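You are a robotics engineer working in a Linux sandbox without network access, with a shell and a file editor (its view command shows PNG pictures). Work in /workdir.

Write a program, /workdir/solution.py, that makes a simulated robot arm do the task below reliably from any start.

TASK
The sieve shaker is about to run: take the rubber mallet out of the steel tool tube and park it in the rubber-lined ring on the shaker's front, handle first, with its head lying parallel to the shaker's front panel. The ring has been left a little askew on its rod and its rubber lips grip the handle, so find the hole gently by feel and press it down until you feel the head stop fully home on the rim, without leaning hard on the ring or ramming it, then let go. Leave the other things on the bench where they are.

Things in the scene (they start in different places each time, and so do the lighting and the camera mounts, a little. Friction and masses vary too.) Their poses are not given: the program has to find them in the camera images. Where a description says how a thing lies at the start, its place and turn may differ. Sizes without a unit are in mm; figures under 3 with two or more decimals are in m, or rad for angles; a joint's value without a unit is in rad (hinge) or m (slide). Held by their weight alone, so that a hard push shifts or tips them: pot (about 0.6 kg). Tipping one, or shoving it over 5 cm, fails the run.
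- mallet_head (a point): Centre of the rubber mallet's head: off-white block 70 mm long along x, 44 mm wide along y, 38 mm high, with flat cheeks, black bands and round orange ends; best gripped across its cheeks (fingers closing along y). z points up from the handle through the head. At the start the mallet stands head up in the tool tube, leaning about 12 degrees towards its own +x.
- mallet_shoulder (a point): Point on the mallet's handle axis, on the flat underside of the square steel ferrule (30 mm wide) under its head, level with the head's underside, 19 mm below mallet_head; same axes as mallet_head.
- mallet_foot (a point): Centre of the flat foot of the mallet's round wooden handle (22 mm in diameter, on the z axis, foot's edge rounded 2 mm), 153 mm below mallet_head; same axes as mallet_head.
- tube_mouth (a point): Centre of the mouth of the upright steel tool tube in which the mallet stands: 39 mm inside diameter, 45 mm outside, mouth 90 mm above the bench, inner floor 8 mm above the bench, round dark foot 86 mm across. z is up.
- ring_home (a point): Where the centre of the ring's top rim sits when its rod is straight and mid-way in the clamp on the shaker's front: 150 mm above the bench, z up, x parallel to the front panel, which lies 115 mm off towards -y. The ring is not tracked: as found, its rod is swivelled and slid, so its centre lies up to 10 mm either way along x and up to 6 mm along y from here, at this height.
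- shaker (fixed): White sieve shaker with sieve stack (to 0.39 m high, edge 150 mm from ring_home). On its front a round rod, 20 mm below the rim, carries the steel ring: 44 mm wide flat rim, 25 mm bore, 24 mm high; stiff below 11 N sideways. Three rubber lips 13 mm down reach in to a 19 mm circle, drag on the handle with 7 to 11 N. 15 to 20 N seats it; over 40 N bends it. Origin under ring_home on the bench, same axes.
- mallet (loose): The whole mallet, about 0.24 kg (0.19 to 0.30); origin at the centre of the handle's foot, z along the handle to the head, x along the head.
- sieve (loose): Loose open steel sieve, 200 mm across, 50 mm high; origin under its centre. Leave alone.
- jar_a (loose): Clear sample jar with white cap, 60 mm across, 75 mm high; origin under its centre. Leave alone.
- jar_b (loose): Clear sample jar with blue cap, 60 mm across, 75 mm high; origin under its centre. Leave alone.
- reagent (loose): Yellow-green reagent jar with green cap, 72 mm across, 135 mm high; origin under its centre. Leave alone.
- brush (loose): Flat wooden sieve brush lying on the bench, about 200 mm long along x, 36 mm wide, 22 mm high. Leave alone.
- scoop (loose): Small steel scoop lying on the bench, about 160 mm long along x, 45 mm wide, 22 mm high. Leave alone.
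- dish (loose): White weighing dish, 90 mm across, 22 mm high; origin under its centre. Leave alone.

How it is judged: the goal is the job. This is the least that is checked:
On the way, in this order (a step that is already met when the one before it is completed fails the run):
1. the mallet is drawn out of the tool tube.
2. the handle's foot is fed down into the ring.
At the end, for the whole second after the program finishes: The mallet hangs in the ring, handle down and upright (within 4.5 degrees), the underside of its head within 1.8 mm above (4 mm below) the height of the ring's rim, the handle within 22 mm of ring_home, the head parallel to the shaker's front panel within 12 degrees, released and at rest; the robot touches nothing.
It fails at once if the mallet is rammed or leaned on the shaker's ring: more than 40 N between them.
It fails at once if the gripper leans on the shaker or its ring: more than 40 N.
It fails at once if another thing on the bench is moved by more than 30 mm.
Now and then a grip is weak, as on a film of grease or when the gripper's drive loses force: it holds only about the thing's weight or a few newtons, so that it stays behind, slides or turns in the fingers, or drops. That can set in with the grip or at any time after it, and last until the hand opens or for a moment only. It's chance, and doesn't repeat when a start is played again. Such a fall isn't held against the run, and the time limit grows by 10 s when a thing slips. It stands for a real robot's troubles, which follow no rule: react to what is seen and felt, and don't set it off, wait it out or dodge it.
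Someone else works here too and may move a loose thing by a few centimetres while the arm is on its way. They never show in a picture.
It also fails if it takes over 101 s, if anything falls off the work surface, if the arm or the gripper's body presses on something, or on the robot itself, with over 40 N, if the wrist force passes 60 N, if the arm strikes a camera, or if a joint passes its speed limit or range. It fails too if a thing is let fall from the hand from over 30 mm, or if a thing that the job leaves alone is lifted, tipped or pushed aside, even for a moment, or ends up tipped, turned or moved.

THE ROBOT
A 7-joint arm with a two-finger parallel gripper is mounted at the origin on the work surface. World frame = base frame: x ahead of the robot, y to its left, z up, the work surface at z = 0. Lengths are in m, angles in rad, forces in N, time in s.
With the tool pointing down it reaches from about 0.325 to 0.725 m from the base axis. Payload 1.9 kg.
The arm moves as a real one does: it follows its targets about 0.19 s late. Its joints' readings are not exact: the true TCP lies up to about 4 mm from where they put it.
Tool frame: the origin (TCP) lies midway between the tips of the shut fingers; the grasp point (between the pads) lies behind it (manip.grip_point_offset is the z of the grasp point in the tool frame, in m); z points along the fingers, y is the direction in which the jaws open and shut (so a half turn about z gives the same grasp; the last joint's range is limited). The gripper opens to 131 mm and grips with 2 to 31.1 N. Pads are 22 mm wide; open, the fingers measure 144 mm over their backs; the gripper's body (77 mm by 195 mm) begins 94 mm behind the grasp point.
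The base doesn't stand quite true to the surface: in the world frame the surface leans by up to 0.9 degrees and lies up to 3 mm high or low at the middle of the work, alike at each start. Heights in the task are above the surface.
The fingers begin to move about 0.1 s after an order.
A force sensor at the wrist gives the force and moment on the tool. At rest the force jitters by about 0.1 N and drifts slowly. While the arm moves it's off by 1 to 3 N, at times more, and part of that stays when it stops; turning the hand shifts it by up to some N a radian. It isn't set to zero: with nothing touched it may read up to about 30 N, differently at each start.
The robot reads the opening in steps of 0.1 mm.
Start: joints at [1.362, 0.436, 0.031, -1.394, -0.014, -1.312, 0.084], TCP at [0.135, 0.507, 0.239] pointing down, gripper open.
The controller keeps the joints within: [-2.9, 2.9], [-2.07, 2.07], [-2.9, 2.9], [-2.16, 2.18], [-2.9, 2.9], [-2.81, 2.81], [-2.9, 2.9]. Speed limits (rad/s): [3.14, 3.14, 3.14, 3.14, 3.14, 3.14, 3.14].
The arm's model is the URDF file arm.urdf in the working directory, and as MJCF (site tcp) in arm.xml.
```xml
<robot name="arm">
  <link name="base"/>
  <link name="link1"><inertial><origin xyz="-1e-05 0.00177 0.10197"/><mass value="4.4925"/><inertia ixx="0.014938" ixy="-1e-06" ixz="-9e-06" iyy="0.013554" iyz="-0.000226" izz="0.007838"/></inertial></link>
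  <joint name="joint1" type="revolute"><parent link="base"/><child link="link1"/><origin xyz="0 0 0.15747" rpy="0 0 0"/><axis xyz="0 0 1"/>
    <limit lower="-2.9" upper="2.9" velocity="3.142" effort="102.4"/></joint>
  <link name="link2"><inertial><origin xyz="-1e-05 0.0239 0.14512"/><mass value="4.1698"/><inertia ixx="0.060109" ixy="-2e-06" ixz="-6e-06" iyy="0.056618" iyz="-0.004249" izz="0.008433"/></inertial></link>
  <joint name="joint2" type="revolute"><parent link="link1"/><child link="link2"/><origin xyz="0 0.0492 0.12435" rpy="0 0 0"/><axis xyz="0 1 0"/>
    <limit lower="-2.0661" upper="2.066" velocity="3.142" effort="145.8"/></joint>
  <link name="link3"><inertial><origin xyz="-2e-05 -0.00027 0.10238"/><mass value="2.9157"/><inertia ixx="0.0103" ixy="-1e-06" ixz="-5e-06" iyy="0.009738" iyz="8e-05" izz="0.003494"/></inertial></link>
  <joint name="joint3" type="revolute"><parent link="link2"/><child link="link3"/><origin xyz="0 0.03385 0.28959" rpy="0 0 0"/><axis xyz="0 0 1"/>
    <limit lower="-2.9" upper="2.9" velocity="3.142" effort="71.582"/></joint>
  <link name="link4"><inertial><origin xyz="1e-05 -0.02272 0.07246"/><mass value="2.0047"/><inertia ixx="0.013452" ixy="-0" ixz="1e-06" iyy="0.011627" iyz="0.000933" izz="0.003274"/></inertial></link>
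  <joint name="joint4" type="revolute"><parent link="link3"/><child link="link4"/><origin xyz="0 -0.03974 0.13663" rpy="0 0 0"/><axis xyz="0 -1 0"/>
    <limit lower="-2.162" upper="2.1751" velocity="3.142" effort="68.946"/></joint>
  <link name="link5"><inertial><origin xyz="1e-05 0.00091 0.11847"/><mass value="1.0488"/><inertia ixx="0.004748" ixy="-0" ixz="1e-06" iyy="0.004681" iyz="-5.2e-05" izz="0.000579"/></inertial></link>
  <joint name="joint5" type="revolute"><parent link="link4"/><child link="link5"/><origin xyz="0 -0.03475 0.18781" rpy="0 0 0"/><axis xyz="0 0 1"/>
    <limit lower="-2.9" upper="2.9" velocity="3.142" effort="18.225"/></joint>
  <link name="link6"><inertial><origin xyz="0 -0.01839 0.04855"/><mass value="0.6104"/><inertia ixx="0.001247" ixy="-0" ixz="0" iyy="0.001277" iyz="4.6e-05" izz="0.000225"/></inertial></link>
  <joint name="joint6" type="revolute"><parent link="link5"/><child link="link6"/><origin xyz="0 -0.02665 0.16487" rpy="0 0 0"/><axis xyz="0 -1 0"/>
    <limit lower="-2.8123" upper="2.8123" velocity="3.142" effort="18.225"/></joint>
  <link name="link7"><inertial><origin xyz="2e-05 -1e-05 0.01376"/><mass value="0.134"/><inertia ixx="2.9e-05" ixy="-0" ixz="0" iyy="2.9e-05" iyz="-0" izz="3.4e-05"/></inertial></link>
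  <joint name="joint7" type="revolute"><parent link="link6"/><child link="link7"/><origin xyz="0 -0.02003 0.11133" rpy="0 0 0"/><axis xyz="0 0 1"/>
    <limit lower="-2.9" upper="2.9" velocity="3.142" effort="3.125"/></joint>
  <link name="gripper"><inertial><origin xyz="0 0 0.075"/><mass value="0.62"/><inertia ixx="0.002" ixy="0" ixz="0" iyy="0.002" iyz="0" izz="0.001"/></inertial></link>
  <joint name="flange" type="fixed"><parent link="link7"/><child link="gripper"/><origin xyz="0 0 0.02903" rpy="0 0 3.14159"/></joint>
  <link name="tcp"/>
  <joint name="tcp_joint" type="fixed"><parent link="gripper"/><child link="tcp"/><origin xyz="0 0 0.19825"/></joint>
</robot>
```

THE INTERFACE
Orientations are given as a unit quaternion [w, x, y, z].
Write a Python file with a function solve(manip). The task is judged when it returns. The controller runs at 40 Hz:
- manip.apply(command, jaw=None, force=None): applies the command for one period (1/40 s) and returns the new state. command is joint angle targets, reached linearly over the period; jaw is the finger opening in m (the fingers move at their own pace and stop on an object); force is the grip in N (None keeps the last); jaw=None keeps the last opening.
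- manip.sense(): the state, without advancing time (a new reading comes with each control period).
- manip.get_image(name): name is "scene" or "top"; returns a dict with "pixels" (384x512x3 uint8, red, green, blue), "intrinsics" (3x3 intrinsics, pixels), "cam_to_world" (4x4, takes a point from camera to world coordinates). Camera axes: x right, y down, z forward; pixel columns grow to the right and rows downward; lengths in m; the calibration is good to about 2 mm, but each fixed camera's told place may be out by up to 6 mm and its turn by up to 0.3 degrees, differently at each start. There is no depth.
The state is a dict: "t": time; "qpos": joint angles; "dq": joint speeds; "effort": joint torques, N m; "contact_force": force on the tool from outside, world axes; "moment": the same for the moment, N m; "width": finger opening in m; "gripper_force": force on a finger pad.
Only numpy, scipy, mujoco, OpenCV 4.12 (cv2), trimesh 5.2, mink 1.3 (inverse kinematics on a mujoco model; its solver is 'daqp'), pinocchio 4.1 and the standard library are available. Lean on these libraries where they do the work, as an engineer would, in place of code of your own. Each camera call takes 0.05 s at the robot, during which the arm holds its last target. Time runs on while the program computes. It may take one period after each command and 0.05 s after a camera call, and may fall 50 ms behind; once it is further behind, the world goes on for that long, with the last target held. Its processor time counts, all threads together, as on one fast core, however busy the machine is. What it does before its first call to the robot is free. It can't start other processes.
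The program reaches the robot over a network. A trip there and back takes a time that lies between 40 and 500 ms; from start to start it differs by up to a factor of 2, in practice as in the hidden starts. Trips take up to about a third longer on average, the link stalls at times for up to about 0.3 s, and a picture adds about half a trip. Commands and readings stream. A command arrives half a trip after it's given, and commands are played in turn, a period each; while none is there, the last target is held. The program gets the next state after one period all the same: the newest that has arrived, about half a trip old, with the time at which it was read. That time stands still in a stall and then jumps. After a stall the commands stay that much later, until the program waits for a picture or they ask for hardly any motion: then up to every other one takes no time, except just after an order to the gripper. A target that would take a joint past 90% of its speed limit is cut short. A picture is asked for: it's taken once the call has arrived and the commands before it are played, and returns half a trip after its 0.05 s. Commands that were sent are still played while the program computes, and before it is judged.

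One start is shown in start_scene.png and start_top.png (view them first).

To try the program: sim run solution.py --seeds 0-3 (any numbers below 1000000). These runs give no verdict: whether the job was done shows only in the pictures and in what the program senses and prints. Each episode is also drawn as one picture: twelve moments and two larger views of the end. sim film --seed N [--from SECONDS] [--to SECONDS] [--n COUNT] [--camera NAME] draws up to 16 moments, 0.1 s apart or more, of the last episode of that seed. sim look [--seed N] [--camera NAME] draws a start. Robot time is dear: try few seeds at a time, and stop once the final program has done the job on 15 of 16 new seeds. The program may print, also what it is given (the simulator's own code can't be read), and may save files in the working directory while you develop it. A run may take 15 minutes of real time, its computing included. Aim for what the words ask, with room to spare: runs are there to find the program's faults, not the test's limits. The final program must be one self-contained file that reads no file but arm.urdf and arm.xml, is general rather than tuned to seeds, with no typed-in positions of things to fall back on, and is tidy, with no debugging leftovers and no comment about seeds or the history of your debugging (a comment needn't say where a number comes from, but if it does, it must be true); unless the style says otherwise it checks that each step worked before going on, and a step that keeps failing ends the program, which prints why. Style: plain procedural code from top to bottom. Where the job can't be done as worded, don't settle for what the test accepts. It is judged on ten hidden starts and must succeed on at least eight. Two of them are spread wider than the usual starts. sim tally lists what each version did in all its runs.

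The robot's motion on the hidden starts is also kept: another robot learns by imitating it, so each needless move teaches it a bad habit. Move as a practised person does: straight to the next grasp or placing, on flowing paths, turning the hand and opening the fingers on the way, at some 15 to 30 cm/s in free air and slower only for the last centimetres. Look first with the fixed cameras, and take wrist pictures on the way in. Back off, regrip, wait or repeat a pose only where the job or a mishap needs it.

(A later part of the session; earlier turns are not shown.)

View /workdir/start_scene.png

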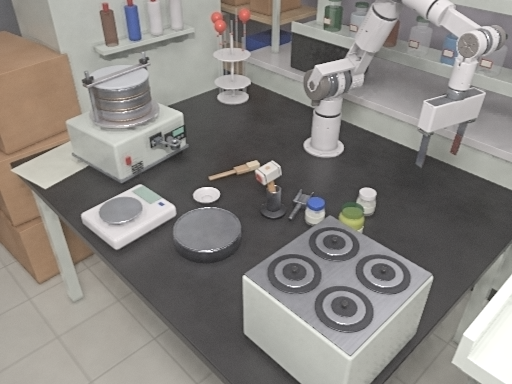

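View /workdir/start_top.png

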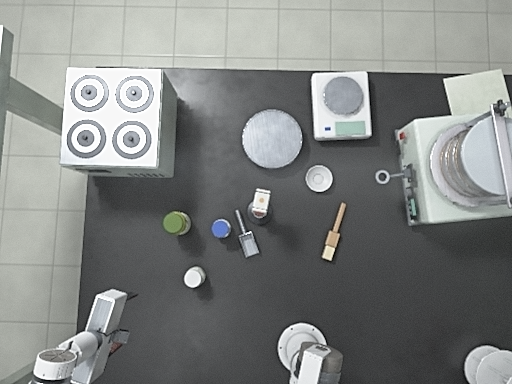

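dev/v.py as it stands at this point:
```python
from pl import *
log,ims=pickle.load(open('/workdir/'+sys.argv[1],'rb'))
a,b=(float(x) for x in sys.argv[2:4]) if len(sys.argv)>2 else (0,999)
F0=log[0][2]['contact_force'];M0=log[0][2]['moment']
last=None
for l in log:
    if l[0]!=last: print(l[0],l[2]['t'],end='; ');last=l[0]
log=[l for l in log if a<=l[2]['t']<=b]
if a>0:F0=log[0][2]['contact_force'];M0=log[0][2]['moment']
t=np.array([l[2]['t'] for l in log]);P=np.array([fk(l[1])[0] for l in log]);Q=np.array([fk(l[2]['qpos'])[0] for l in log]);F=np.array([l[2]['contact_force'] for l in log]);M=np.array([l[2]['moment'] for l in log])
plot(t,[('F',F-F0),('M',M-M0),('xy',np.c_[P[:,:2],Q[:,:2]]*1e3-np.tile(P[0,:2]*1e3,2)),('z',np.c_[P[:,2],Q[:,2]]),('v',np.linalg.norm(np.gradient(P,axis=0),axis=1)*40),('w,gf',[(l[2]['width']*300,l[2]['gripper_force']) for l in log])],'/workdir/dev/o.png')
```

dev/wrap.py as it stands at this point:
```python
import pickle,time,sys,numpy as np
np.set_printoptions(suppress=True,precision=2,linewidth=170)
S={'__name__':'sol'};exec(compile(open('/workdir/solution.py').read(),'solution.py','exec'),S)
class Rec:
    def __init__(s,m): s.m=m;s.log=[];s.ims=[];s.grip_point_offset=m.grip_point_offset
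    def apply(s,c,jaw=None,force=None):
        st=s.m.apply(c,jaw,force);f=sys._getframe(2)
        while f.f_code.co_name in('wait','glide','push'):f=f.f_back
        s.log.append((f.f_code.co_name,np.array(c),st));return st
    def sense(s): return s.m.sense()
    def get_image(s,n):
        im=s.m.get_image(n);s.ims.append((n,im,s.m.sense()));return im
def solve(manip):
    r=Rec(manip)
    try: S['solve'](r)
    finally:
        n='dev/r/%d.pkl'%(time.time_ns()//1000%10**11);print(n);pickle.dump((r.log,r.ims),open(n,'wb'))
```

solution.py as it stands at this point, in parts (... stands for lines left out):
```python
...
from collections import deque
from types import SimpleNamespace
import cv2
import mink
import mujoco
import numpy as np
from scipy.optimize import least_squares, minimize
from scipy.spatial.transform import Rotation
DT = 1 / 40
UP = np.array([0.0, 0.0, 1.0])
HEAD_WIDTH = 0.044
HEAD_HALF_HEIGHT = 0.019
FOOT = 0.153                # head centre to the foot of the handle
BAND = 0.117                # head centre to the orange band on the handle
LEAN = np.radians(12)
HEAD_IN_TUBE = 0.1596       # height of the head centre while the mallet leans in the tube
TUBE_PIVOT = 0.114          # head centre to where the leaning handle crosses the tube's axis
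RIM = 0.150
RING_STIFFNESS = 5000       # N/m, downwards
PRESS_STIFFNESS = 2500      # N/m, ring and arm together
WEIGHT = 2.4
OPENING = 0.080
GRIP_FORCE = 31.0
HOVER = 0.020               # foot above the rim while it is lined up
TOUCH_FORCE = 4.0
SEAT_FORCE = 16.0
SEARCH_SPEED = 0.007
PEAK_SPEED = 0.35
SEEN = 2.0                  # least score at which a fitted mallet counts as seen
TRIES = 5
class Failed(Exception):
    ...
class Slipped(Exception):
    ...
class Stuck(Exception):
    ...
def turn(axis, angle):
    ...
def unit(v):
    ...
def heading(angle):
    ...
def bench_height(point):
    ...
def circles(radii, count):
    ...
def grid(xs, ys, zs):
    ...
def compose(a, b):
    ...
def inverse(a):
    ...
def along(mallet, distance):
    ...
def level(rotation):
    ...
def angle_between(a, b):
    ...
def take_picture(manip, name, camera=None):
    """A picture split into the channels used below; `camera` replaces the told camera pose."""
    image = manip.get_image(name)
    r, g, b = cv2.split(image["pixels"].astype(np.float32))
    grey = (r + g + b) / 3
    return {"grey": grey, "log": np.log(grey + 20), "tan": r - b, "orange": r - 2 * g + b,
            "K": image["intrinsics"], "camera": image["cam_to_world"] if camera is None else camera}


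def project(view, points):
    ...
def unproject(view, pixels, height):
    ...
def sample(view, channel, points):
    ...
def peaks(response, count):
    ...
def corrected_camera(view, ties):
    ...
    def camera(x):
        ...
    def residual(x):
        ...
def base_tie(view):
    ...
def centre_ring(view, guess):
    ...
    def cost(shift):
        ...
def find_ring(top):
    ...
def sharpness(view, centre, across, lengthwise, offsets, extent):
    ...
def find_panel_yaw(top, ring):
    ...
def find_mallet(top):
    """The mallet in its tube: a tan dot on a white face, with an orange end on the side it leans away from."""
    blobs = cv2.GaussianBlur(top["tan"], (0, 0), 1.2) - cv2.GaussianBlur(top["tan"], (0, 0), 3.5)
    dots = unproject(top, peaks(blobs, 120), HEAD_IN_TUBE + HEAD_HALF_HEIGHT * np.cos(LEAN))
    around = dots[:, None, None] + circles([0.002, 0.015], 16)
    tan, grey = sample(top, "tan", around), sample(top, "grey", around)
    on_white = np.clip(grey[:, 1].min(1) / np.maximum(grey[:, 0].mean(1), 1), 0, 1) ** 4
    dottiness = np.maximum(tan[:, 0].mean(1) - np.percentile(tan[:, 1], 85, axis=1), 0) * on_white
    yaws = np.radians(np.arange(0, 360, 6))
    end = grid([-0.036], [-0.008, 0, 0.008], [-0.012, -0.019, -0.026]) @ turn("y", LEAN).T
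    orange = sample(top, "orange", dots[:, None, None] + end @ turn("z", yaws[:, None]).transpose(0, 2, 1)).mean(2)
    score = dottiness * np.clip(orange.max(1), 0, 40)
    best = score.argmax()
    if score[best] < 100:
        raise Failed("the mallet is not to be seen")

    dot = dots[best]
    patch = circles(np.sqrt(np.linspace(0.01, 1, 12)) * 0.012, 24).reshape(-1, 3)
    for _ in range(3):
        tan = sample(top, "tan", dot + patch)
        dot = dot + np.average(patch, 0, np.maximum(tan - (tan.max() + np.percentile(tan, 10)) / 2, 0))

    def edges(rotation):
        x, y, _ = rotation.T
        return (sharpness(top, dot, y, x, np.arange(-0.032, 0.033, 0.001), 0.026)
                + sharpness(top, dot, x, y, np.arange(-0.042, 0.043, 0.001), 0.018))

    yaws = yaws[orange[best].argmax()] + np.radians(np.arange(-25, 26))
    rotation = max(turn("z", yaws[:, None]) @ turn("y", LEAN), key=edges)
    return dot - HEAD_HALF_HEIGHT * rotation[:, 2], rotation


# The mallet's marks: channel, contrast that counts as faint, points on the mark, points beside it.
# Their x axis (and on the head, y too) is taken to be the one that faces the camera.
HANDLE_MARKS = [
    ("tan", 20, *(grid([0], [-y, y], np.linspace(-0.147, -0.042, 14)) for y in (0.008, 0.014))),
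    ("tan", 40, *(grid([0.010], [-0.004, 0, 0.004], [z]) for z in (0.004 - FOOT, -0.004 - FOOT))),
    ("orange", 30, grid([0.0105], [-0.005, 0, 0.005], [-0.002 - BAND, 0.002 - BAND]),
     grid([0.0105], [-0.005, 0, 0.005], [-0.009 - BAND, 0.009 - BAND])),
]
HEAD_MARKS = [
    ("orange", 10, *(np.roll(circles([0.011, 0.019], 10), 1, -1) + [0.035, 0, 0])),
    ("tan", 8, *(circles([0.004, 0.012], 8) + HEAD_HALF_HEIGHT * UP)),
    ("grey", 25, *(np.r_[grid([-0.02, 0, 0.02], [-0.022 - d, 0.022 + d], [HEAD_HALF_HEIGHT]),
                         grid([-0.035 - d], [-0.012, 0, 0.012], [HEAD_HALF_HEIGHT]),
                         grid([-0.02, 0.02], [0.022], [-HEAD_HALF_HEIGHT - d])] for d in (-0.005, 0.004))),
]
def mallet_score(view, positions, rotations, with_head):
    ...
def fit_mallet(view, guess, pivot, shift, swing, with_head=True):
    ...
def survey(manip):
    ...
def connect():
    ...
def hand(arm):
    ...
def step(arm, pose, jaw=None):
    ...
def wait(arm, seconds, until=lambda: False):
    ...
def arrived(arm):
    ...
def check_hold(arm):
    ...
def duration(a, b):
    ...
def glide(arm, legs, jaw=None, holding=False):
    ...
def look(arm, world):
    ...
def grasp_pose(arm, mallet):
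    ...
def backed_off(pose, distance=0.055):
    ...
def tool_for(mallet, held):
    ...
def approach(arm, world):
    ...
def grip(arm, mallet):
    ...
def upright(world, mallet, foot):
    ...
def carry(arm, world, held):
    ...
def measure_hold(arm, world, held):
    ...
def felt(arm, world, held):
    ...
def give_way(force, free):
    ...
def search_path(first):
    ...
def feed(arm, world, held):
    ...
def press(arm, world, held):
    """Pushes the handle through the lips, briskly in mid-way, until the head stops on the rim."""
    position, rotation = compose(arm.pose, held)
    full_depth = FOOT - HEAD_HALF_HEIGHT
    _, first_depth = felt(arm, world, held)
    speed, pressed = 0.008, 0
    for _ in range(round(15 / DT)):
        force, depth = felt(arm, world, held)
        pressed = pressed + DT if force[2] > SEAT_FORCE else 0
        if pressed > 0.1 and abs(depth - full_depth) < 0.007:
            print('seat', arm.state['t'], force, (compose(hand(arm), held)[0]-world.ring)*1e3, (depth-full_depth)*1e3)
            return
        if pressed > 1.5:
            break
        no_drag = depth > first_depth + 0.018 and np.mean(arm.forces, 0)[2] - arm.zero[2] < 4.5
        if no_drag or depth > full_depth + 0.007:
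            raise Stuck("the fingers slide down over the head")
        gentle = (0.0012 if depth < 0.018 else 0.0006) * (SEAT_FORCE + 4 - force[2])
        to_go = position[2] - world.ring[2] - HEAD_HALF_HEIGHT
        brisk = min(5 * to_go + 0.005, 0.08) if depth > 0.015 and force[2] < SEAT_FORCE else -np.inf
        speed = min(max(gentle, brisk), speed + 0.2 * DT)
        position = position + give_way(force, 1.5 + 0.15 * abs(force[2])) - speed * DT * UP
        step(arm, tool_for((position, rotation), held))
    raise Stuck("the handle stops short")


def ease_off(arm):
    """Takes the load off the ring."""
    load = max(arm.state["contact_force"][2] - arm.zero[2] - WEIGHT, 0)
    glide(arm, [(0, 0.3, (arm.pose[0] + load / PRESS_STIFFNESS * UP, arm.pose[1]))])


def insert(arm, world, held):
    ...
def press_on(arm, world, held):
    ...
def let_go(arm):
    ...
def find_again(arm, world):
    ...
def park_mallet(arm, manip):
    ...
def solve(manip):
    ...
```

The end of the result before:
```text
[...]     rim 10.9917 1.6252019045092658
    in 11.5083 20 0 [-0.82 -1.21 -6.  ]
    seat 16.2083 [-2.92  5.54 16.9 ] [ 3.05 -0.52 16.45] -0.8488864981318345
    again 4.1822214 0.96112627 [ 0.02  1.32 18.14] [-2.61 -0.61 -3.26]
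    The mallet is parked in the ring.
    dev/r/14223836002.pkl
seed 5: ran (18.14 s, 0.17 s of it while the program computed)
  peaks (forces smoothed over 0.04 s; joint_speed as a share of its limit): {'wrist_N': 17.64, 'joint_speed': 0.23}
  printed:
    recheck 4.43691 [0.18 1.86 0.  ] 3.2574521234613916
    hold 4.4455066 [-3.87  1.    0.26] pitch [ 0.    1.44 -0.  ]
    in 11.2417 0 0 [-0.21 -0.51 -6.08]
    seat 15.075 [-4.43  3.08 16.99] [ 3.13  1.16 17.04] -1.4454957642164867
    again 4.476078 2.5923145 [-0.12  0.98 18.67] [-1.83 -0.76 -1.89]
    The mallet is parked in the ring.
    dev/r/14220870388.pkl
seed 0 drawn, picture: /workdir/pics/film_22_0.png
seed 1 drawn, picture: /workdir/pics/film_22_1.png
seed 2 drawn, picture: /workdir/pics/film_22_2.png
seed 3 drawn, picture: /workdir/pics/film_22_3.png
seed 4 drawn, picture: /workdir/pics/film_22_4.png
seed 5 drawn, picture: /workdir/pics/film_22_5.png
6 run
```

```bash
cd /workdir/dev; python v.py dev/r/14186207877.pkl
```

View /workdir/dev/o.png

View /workdir/pics/film_22_0.png

```text
approach 0.6833; grip 3.3833; carry 4.6333; measure_hold 8.2083; feed 8.7667; press 11.2833; ease_off 16.1083; let_go 16.4;
```

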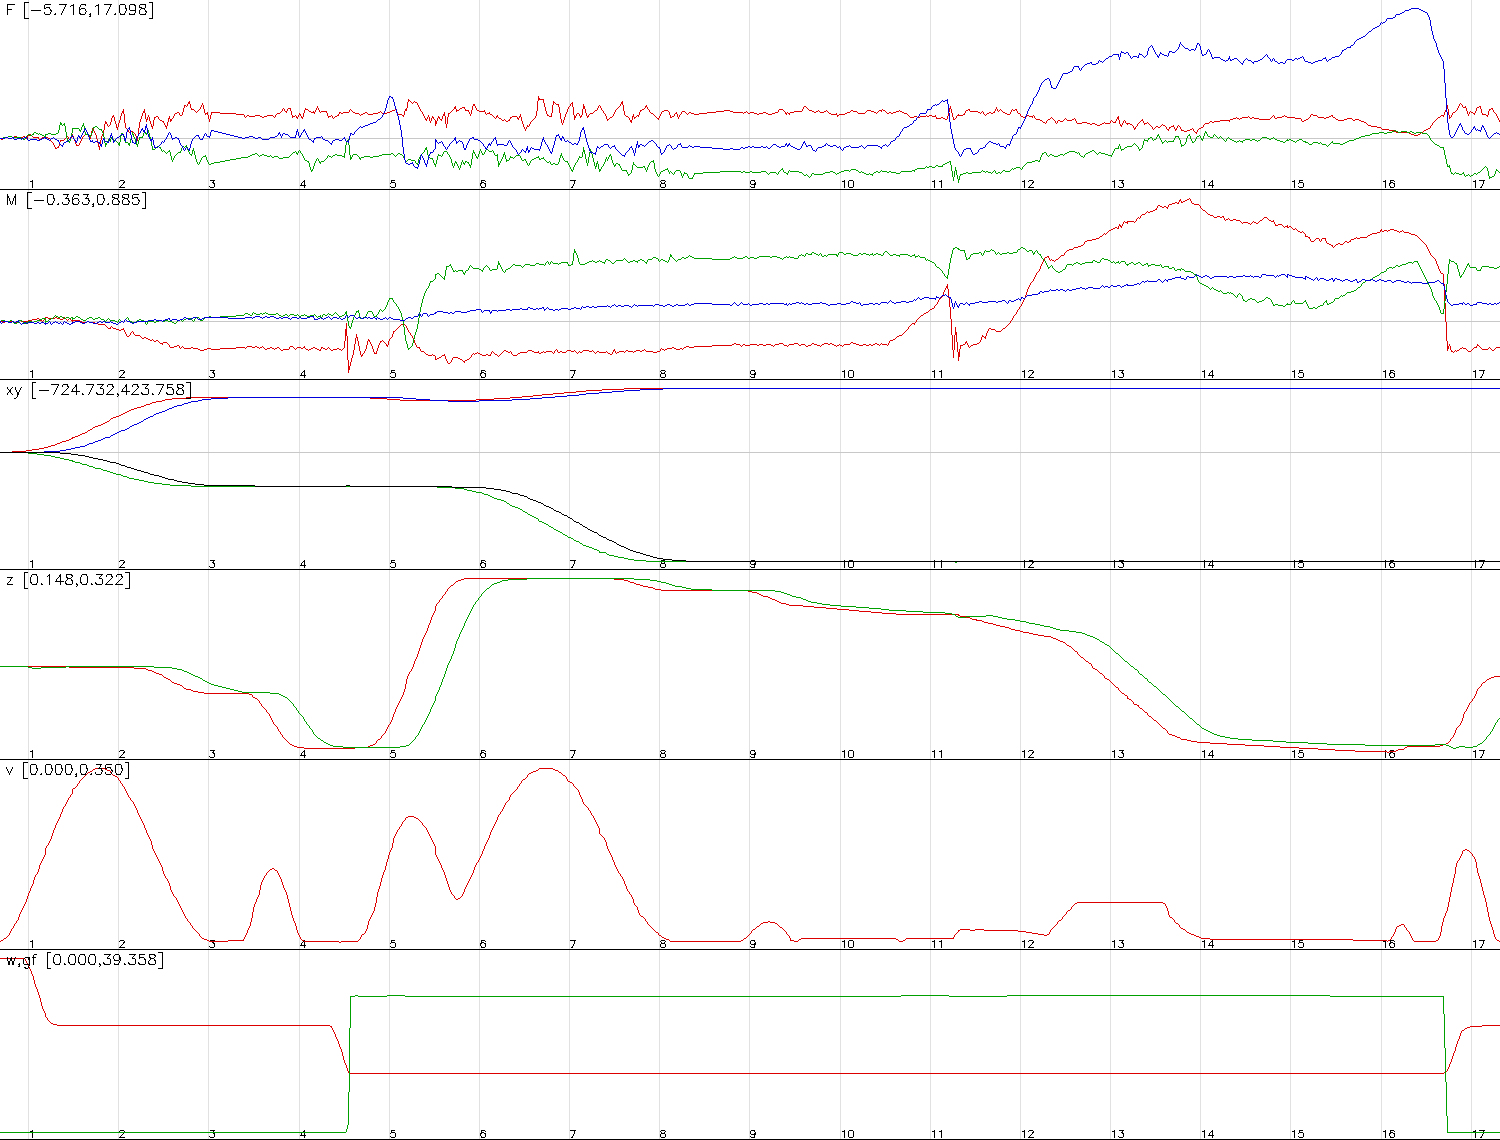

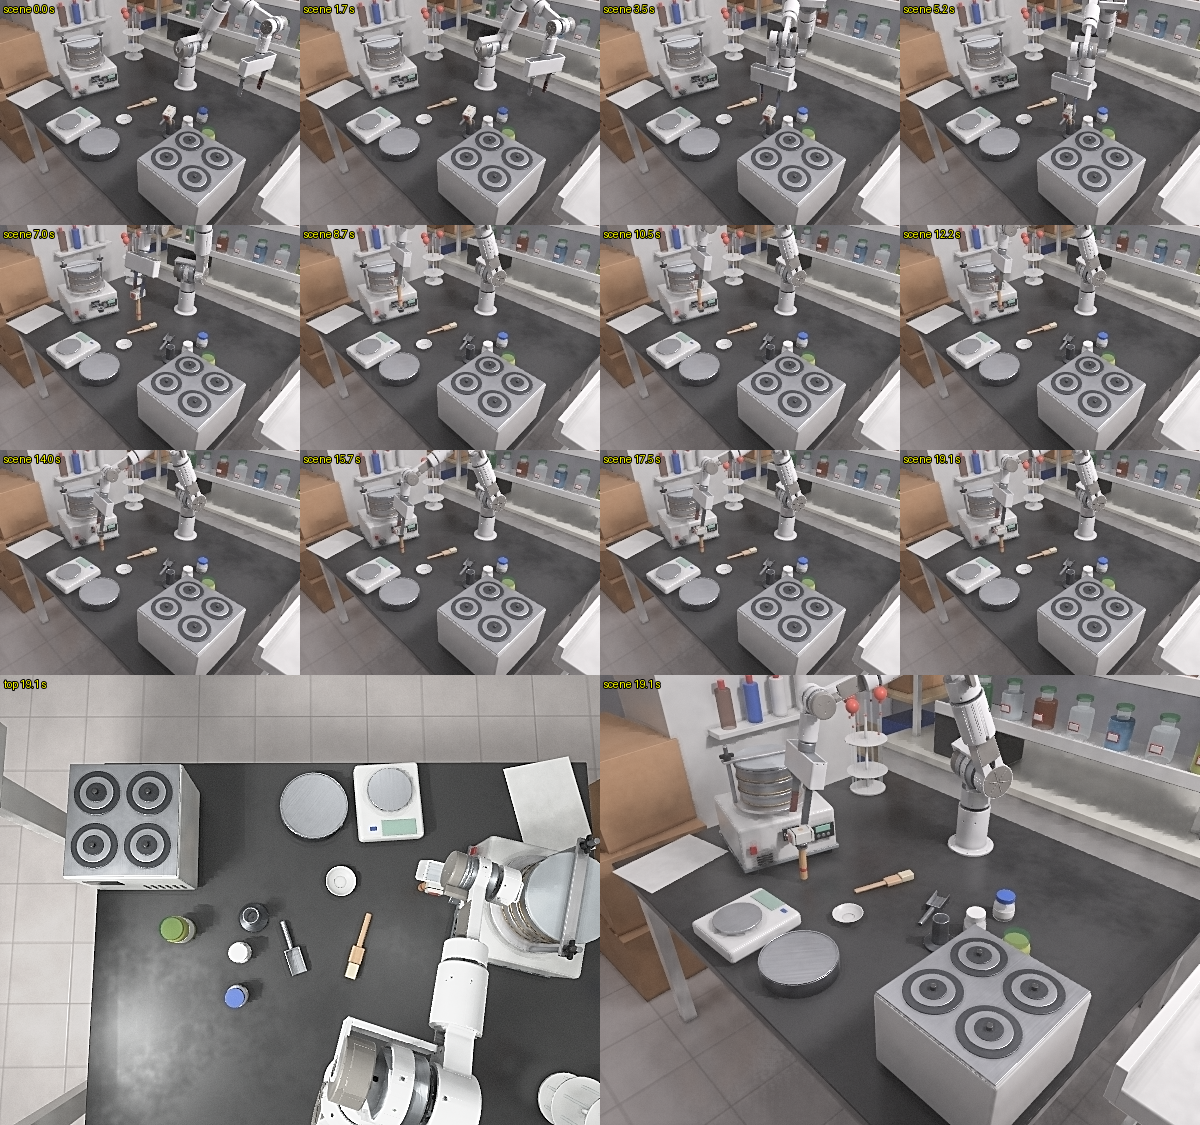

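```bash
cd /workdir; cat > dev/t3.py <<'E'
import sys,pickle,glob;sys.path.insert(0,'/workdir')
import solution as S
from solution import *
np.set_printoptions(suppress=True,precision=1,linewidth=170)
def load(f):
    log,ims=pickle.load(open(f,'rb'));it=iter(ims);M=SimpleNamespace(get_image=lambda n:next(it)[1]);w=survey(M)
    return log,ims,w,[take_picture(M,i[0],w.camera if i[0]=='scene' else None) for i in ims[2:]]
def parts(view,m):
    H,D=S.HANDLE_MARKS,S.HEAD_MARKS;o=[]
    for k in range(len(H)+len(D)):
        S.HANDLE_MARKS=H[k:k+1];S.HEAD_MARKS=D[k-len(H):k-len(H)+1] if k>=len(H) else []
        o.append(mallet_score(view,m[0][None],m[1][None],True)[0])
    S.HANDLE_MARKS,S.HEAD_MARKS=H,D;return np.array(o)
if __name__=='__main__':
  T=[]
  for f in sorted(glob.glob('dev/r/141*')+glob.glob('dev/r/142*')):
    log,ims,w,V=load(f);v=V[-1]
    az=np.arctan2(*(w.camera[:2,3]-w.ring[:2])[::-1])
    g=(w.ring+.0185*UP,turn('z',az))
    m,s=fit_mallet(v,g,.019,[0,.008,.004],[.1,0,0],False)
    print('side,z',(g[1].T@(m[0]-g[0]))*1e3,'tilt',np.degrees(Rotation.from_matrix(g[1].T@m[1]).as_rotvec()))
    tube=along(w.mallet,TUBE_PIVOT);st=tube+.113*UP,level(w.mallet[1]);hang=w.ring+.085*UP,turn('z',w.panel_yaw)
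    for n,vv in(('pre',V[0]),('end',v)):
        a=fit_mallet(vv,st,TUBE_PIVOT,[.008,.008,0],[.25,.25,.6]);b=fit_mallet(vv,hang,.095,[0,0,.075],[.25,.25,.5])
        print('  ',n,'tube',parts(vv,a[0]),'ring',parts(vv,b[0]),(a[0][0]-w.mallet[0])*1e3 if n=='pre' else '',np.degrees(Rotation.from_matrix(w.mallet[1].T@a[0][1]).as_rotvec()) if n=='pre' else '')
    u=project(v,w.ring-.04*UP);im=cv2.resize(cv2.getRectSubPix(ims[-1][1]['pixels'],(40,64),tuple(map(float,u)))[...,::-1],None,fx=10,fy=10,interpolation=cv2.INTER_CUBIC)
    for q in project(v,w.ring+grid([0],[-.011,.011],np.linspace(-.134,0,12))@g[1].T)-u: cv2.circle(im,tuple((np.array([200,320])+q*10).astype(int)),1,(0,255,0),-1)
    T.append(im)
  cv2.imwrite('dev/o.png',np.vstack([np.hstack(T[:3]),np.hstack(T[3:6])]))
E
python dev/t3.py
```

View /workdir/dev/o.png

```text
side,z [0.  6.7 2.5] tilt [-4.3 -0.  -0. ]
   pre tube [ 0.5  0.  -0.   0.3  1.3  1.7] ring [-0.   0.1  0.   0.   0.1  1.4] [-2.5 -0.8 -0.3] [-3.   0.7  0.5]
   end tube [ 0.   0.   0.  -0.1  0.   0.8] ring [1.  0.6 0.5 0.8 0.8 1.3]  
side,z [-0.   0.3  3.6] tilt [-0.8  0.   0. ]
   pre tube [ 0.3  0.  -0.   1.9  1.6  2.4] ring [-0.1 -0.   0.   0.6  0.   1.6] [-1.7  0.1 -0.5] [ 2.5 -0.3  1. ]
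   end tube [-0.   0.  -0.   0.1  0.3  1.7] ring [1.1 0.6 0.6 1.7 1.  1.3]  
side,z [0.  1.3 2.8] tilt [-1.6  0.  -0. ]
   pre tube [0.2 0.  0.  1.4 1.4 2. ] ring [-0.  -0.   0.   0.   0.6  0.9] [-2.3 -1.2 -0.4] [-0.5  0.5  0.7]
   end tube [-0. -0.  0.  0.  0.  1.] ring [0.9 0.5 0.4 0.6 0.9 1.6]  
side,z [-0.   0.2  1.4] tilt [-1. -0.  0.]
   pre tube [0.4 0.  0.  0.3 1.4 1.8] ring [-0.   0.1  0.   0.   0.1  1.5] [-0.4  0.1 -0.6] [-3.6  2.3 -2.8]
   end tube [-0.   0.1 -0.  -0.   0.8  1.5] ring [0.9 0.5 0.4 0.7 0.9 1.6]  
side,z [0.  1.7 2. ] tilt [-1.8  0.   0. ]
   pre tube [ 0.5  0.  -0.   0.8  1.5  1.7] ring [-0.   0.   0.   0.   0.1  1.4] [-0.9  1.9 -0.5] [-3.9  1.6 -1.3]
   end tube [-0.   0.  -0.  -0.   1.4  1.3] ring [1.  0.5 0.5 0.6 0.9 1. ]  
side,z [0.  2.2 2.2] tilt [-3.3 -0.  -0. ]
   pre tube [0.2 0.  0.  0.3 1.2 1.5] ring [-0.  -0.   0.1  0.3  0.   1.5] [ 0.2  1.  -1. ] [-0.5 -0.6  1.3]
   end tube [-0.   0.   0.   0.  -0.   0.9] ring [0.5 0.3 0.2 0.5 0.8 1.9]
```

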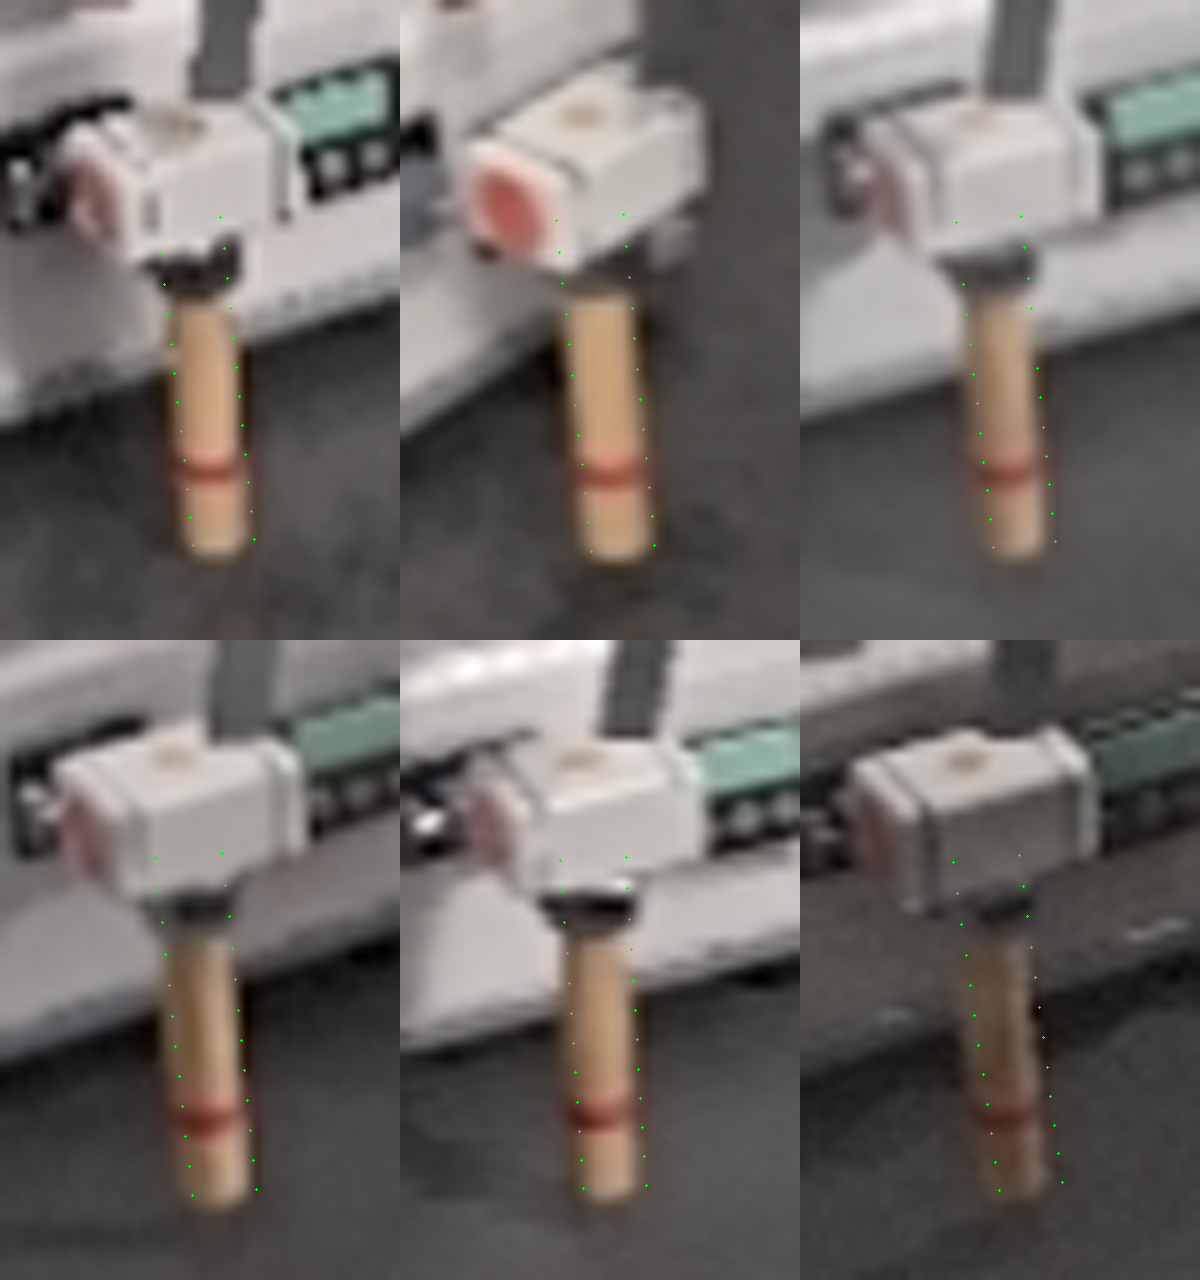

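```bash
cd /workdir; python - <<'E'
s=open('solution.py').read()
s=s.replace('"orange": r - 2 * g + b,\n','"orange": r - 2 * g + b,\n            "white": grey - 1.5 * abs(r - b),\n')
s=s.replace('("grey", 25, *(np.r_','("tan", 20, *(grid([0], [-y, y], np.linspace(-0.066, -0.046, 4)) for y in (0.005, 0.017))),\n    ("white", 40, *(np.r_') if False else s.replace('("grey", 25, *(np.r_','("white", 40, *(np.r_')
s=s.replace('''np.linspace(-0.147, -0.042, 14)) for y in (0.008, 0.014))),
''','''np.linspace(-0.147, -0.075, 10)) for y in (0.008, 0.014))),
    ("tan", 20, *(grid([0], [-y, y], np.linspace(-0.068, -0.044, 5)) for y in (0.008, 0.014))),
''')
s=s.replace('''    glide(arm, [(0, 0.3, (arm.pose[0] + load / PRESS_STIFFNESS * UP, arm.pose[1]))])
''','''    glide(arm, [(0, 0.3, (arm.pose[0] + load / PRESS_STIFFNESS * UP, arm.pose[1]))])
    wait(arm, 0.1)
''').replace('min(5 * to_go + 0.005, 0.08)','min(5 * to_go + 0.015, 0.08)')
open('solution.py','w').write(s)
s=open('dev/wrap.py').read()
s=s.replace("    try: S['solve'](r)\n","""    try:
        S['solve'](r)
        if AUDIT:
            q=r.log[-1][1].copy()
            for u in np.linspace(0,1,60): manip.apply(q+(3*u*u-2*u**3)*np.array([0,-.45,0,0,0,0,0]))
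            for u in range(10): manip.apply(q+np.array([0,-.45,0,0,0,0,0]))
            r.get_image('top');r.get_image('scene')
""").replace("class Rec","AUDIT=True\nclass Rec")
open('dev/wrap.py','w').write(s)
E
python dev/t3.py; sim run dev/wrap.py --seeds 6-13 | grep -v -E "drawn|printed"
```

```text
side,z [-0.   2.4 -0.8] tilt [-2.4  0.  -0. ]
   pre tube [ 0.3  1.1  0.  -0.   0.3  1.3  1.2] ring [-0.   0.   0.1  0.   0.   0.1  1. ] [-2.7 -0.6 -0.2] [-3.   1.1 -0.9]
   end tube [-0.   0.   0.   0.  -0.1  0.   0.5] ring [1.1 0.7 0.6 0.5 0.8 0.8 0.9]  
side,z [-0.   1.3  3.1] tilt [-1.2  0.  -0. ]
   pre tube [0.1 0.8 0.  0.  1.9 1.6 1.9] ring [-0.  -0.2 -0.   0.   0.6  0.   1.2] [-1.3  0.2 -0.5] [ 3.3 -1.2  1.6]
   end tube [ 0.   0.   0.  -0.   0.1  0.4  0.9] ring [1.2 0.8 0.6 0.6 1.7 1.  0.9]  
side,z [ 0.  -0.3  2.3] tilt [-1.  0. -0.]
   pre tube [0.1 0.5 0.  0.  1.4 1.4 1.5] ring [-0.  -0.  -0.   0.   0.   0.6  0.5] [-1.6 -0.7 -0.5] [ 2.8 -2.8 -0.1]
   end tube [-0.  -0.  -0.   0.   0.   0.   0.7] ring [1.  0.7 0.5 0.4 0.6 0.9 1.1]  
side,z [0.  0.  0.8] tilt [-1.  0. -0.]
   pre tube [0.2 0.8 0.  0.  0.3 1.4 1.4] ring [-0.   0.   0.1  0.   0.   0.1  1.1] [-0.3  0.3 -0.6] [-3.2  2.2 -2.4]
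   end tube [-0.  -0.1  0.  -0.  -0.   0.8  1. ] ring [1.  0.7 0.5 0.4 0.7 0.9 1.2]  
side,z [-0.   1.7  1.7] tilt [-1.8 -0.  -0. ]
   pre tube [ 0.3  1.   0.  -0.   0.8  1.5  1.3] ring [ 0.  -0.   0.   0.   0.   0.1  0.9] [-0.9  2.  -0.5] [-3.3  2.2 -2.3]
   end tube [-0.  -0.1  0.  -0.   0.   1.4  0.8] ring [1.1 0.7 0.5 0.5 0.6 0.9 0.7]  
side,z [-0.   1.6  1.7] tilt [-3.1  0.   0. ]
   pre tube [0.1 0.6 0.  0.  0.2 1.3 1.1] ring [-0.   0.  -0.   0.1  0.3  0.   1. ] [-0.3  1.2 -0.8] [-0.1  1.4  0.3]
   end tube [-0.  -0.1  0.   0.   0.  -0.   0.6] ring [0.6 0.3 0.3 0.2 0.5 0.8 1.4]  
seed 6: ran (23.81 s, 0.08 s of it while the program computed)
  peaks (forces smoothed over 0.04 s; joint_speed as a share of its limit): {'wrist_N': 19.78, 'joint_speed': 0.27}
    recheck 3.1986434 [-0.25 -2.03  0.  ] 6.8009720426185245
    hold 4.4493537 [ 3.41 -0.27  5.32] pitch [0.   2.31 0.  ]
    rim 11.2167 1.000321387875952
    in 13.3917 33 0 [-5.11 -5.55 -4.05]
    seat 18.15 [-4.31  3.92 17.48] [-0.98 -4.88 14.98] 0.5161515277372908
    again 4.7354956 1.3093401 [ 0.33  1.49 18.08] [-3.07  0.44  0.63]
    The mallet is parked in the ring.
    dev/r/14367231331.pkl
seed 7: ran (21.31 s, 0.1 s of it while the program computed)
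  peaks (forces smoothed over 0.04 s; joint_speed as a share of its limit): {'wrist_N': 21.39, 'joint_speed': 0.22}
    recheck 6.256727 [ 0.83 -0.57  0.  ] 2.479146226003716
    hold 6.9989376 [-0.14  0.01  0.29] pitch [ 0.   -0.35  0.  ]
    rim 10.525 0.9097156735511092
    in 11.2917 28 0 [-2.47 -2.46 -6.2 ]
    seat 15.725 [-3.45  4.71 17.49] [-0.38 -2.7  15.99] -0.48654180891960497
    again 6.6498666 1.0348277 [ 0.12  1.67 19.32] [-3.27 -0.01  2.28]
    The mallet is parked in the ring.
    dev/r/14364574277.pkl
seed 8: ran (21.02 s, 0.08 s of it while the program computed)
  peaks (forces smoothed over 0.04 s; joint_speed as a share of its limit): {'wrist_N': 20.7, 'joint_speed': 0.38}
    recheck 3.3315618 [-0.81  1.01 -0.  ] 1.3501045979738715
    hold 4.5033875 [-2.82 -0.37 -0.44] pitch [-0.   -1.79  0.  ]
    in 11.2333 0 0 [-0.04 -0.21 -6.7 ]
    seat 15.3083 [-5.82  2.59 17.13] [-0.99  0.82 16.02] -0.4455418921669452
    again 5.0158005 1.7289686 [ 0.96  1.46 19.06] [-2.58  2.29  1.7 ]
    The mallet is parked in the ring.
    dev/r/14367842923.pkl
seed 9: ran (24.03 s, 0.12 s of it while the program computed)
  peaks (forces smoothed over 0.04 s; joint_speed as a share of its limit): {'wrist_N': 17.11, 'joint_speed': 0.22}
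    recheck 5.7104506 [-2.16  0.16 -0.  ] 0.20607130421237269
    hold 6.0834417 [-3.21 -0.34 -1.4 ] pitch [ 0.   -0.66 -0.  ]
    rim 10.475 1.0589453219137512
    in 11.8 47 0 [-3.47 -4.61 -5.09]
    seat 18.8 [-1.88  5.06 16.71] [-3.27 -0.31 15.63] 0.012348591301031275
    again 5.4306717 1.4702686 [-0.17  0.93 17.95] [-1.93 -0.19 -2.89]
    The mallet is parked in the ring.
    dev/r/14371003979.pkl
seed 10: ran (24.03 s, 0.14 s of it while the program computed)
  peaks (forces smoothed over 0.04 s; joint_speed as a share of its limit): {'wrist_N': 18.96, 'joint_speed': 0.25}
    recheck 4.769741 [-0.67  1.48  0.  ] 2.0326469347489327
    hold 4.4386716 [-2.72  0.53  0.31] pitch [ 0.    1.52 -0.  ]
    rim 10.8 0.9350321564987052
    in 12.8583 44 0 [-3.87 -3.12 -4.37]
    seat 18.5 [-2.01  5.12 16.83] [ 1.05  0.5  16.48] -0.8913835528884528
    again 4.2194386 1.7398376 [-0.82  0.7  19.23] [-1.01 -1.86 -1.76]
    The mallet is parked in the ring.
    dev/r/14403574829.pkl
seed 11: ran (25.57 s, 0.21 s of it while the program computed)
  peaks (forces smoothed over 0.04 s; joint_speed as a share of its limit): {'wrist_N': 17.02, 'joint_speed': 0.3}
    recheck 3.1520436 [2.02 0.23 0.  ] 1.2470568254586731
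    hold 3.5641665 [-4.19  0.77 -1.77] pitch [0.   0.71 0.  ]
    in 11.7083 0 0 [-0.2  -0.4  -6.17]
    Stuck: the fingers slide down over the head.
    hold 3.0113804 [ 0.26 -0.05 -0.2 ] pitch [ 0.   -0.33 -0.  ]
    Slipped: the mallet is in the ring, but not home. 13.6583
    again 3.7520368 1.2954806 [ -0.31   4.77 119.03] [-2.04 -0.59 -3.66]
    seat 20.1083 [-1.67  2.02 16.78] [ 1.13 -0.12 16.77] -1.132832414412921
    again 4.7234507 1.2574173 [-0.31  0.81 17.63] [-1.56 -0.87  5.  ]
    The mallet is parked in the ring.
    dev/r/14405698674.pkl
seed 12: ran (23.06 s, 0.06 s of it while the program computed)
  peaks (forces smoothed over 0.04 s; joint_speed as a share of its limit): {'wrist_N': 17.66, 'joint_speed': 0.33}
    recheck 4.1370535 [-0.12  1.16  0.  ] 5.221825551856332
    hold 4.446886 [-6.69  1.3  -1.25] pitch [ 0.   -0.04 -0.  ]
    rim 10.7333 1.2469497818791142
    in 11.5583 25 0 [-2.47 -1.92 -6.52]
    seat 17.475 [-3.3   3.84 16.97] [-1.35  0.37 15.85] -0.25191686725598017
    again 4.5871253 0.5872679 [-0.73 -0.65 19.73] [ 1.47 -1.19  3.23]
    The mallet is parked in the ring.
    dev/r/14402986609.pkl
seed 13: ran (21.57 s, 0.14 s of it while the program computed)
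  peaks (forces smoothed over 0.04 s; joint_speed as a share of its limit): {'wrist_N': 19.27, 'joint_speed': 0.26}
    recheck 4.5862637 [-2.3  -0.68  0.  ] 0.5521917955150425
    hold 6.33689 [3.55 0.03 8.92] pitch [0.   1.96 0.  ]
    in 12.125 0 0 [ 0.02 -0.01 -6.05]
    seat 15.775 [-6.3   3.17 17.34] [-0.25  0.02 17.35] -1.8161348315859083
    again 5.8090386 0.7807565 [-0.13  0.6  18.46] [-1.21 -0.23  2.57]
    The mallet is parked in the ring.
    dev/r/14400649654.pkl
8 run
```

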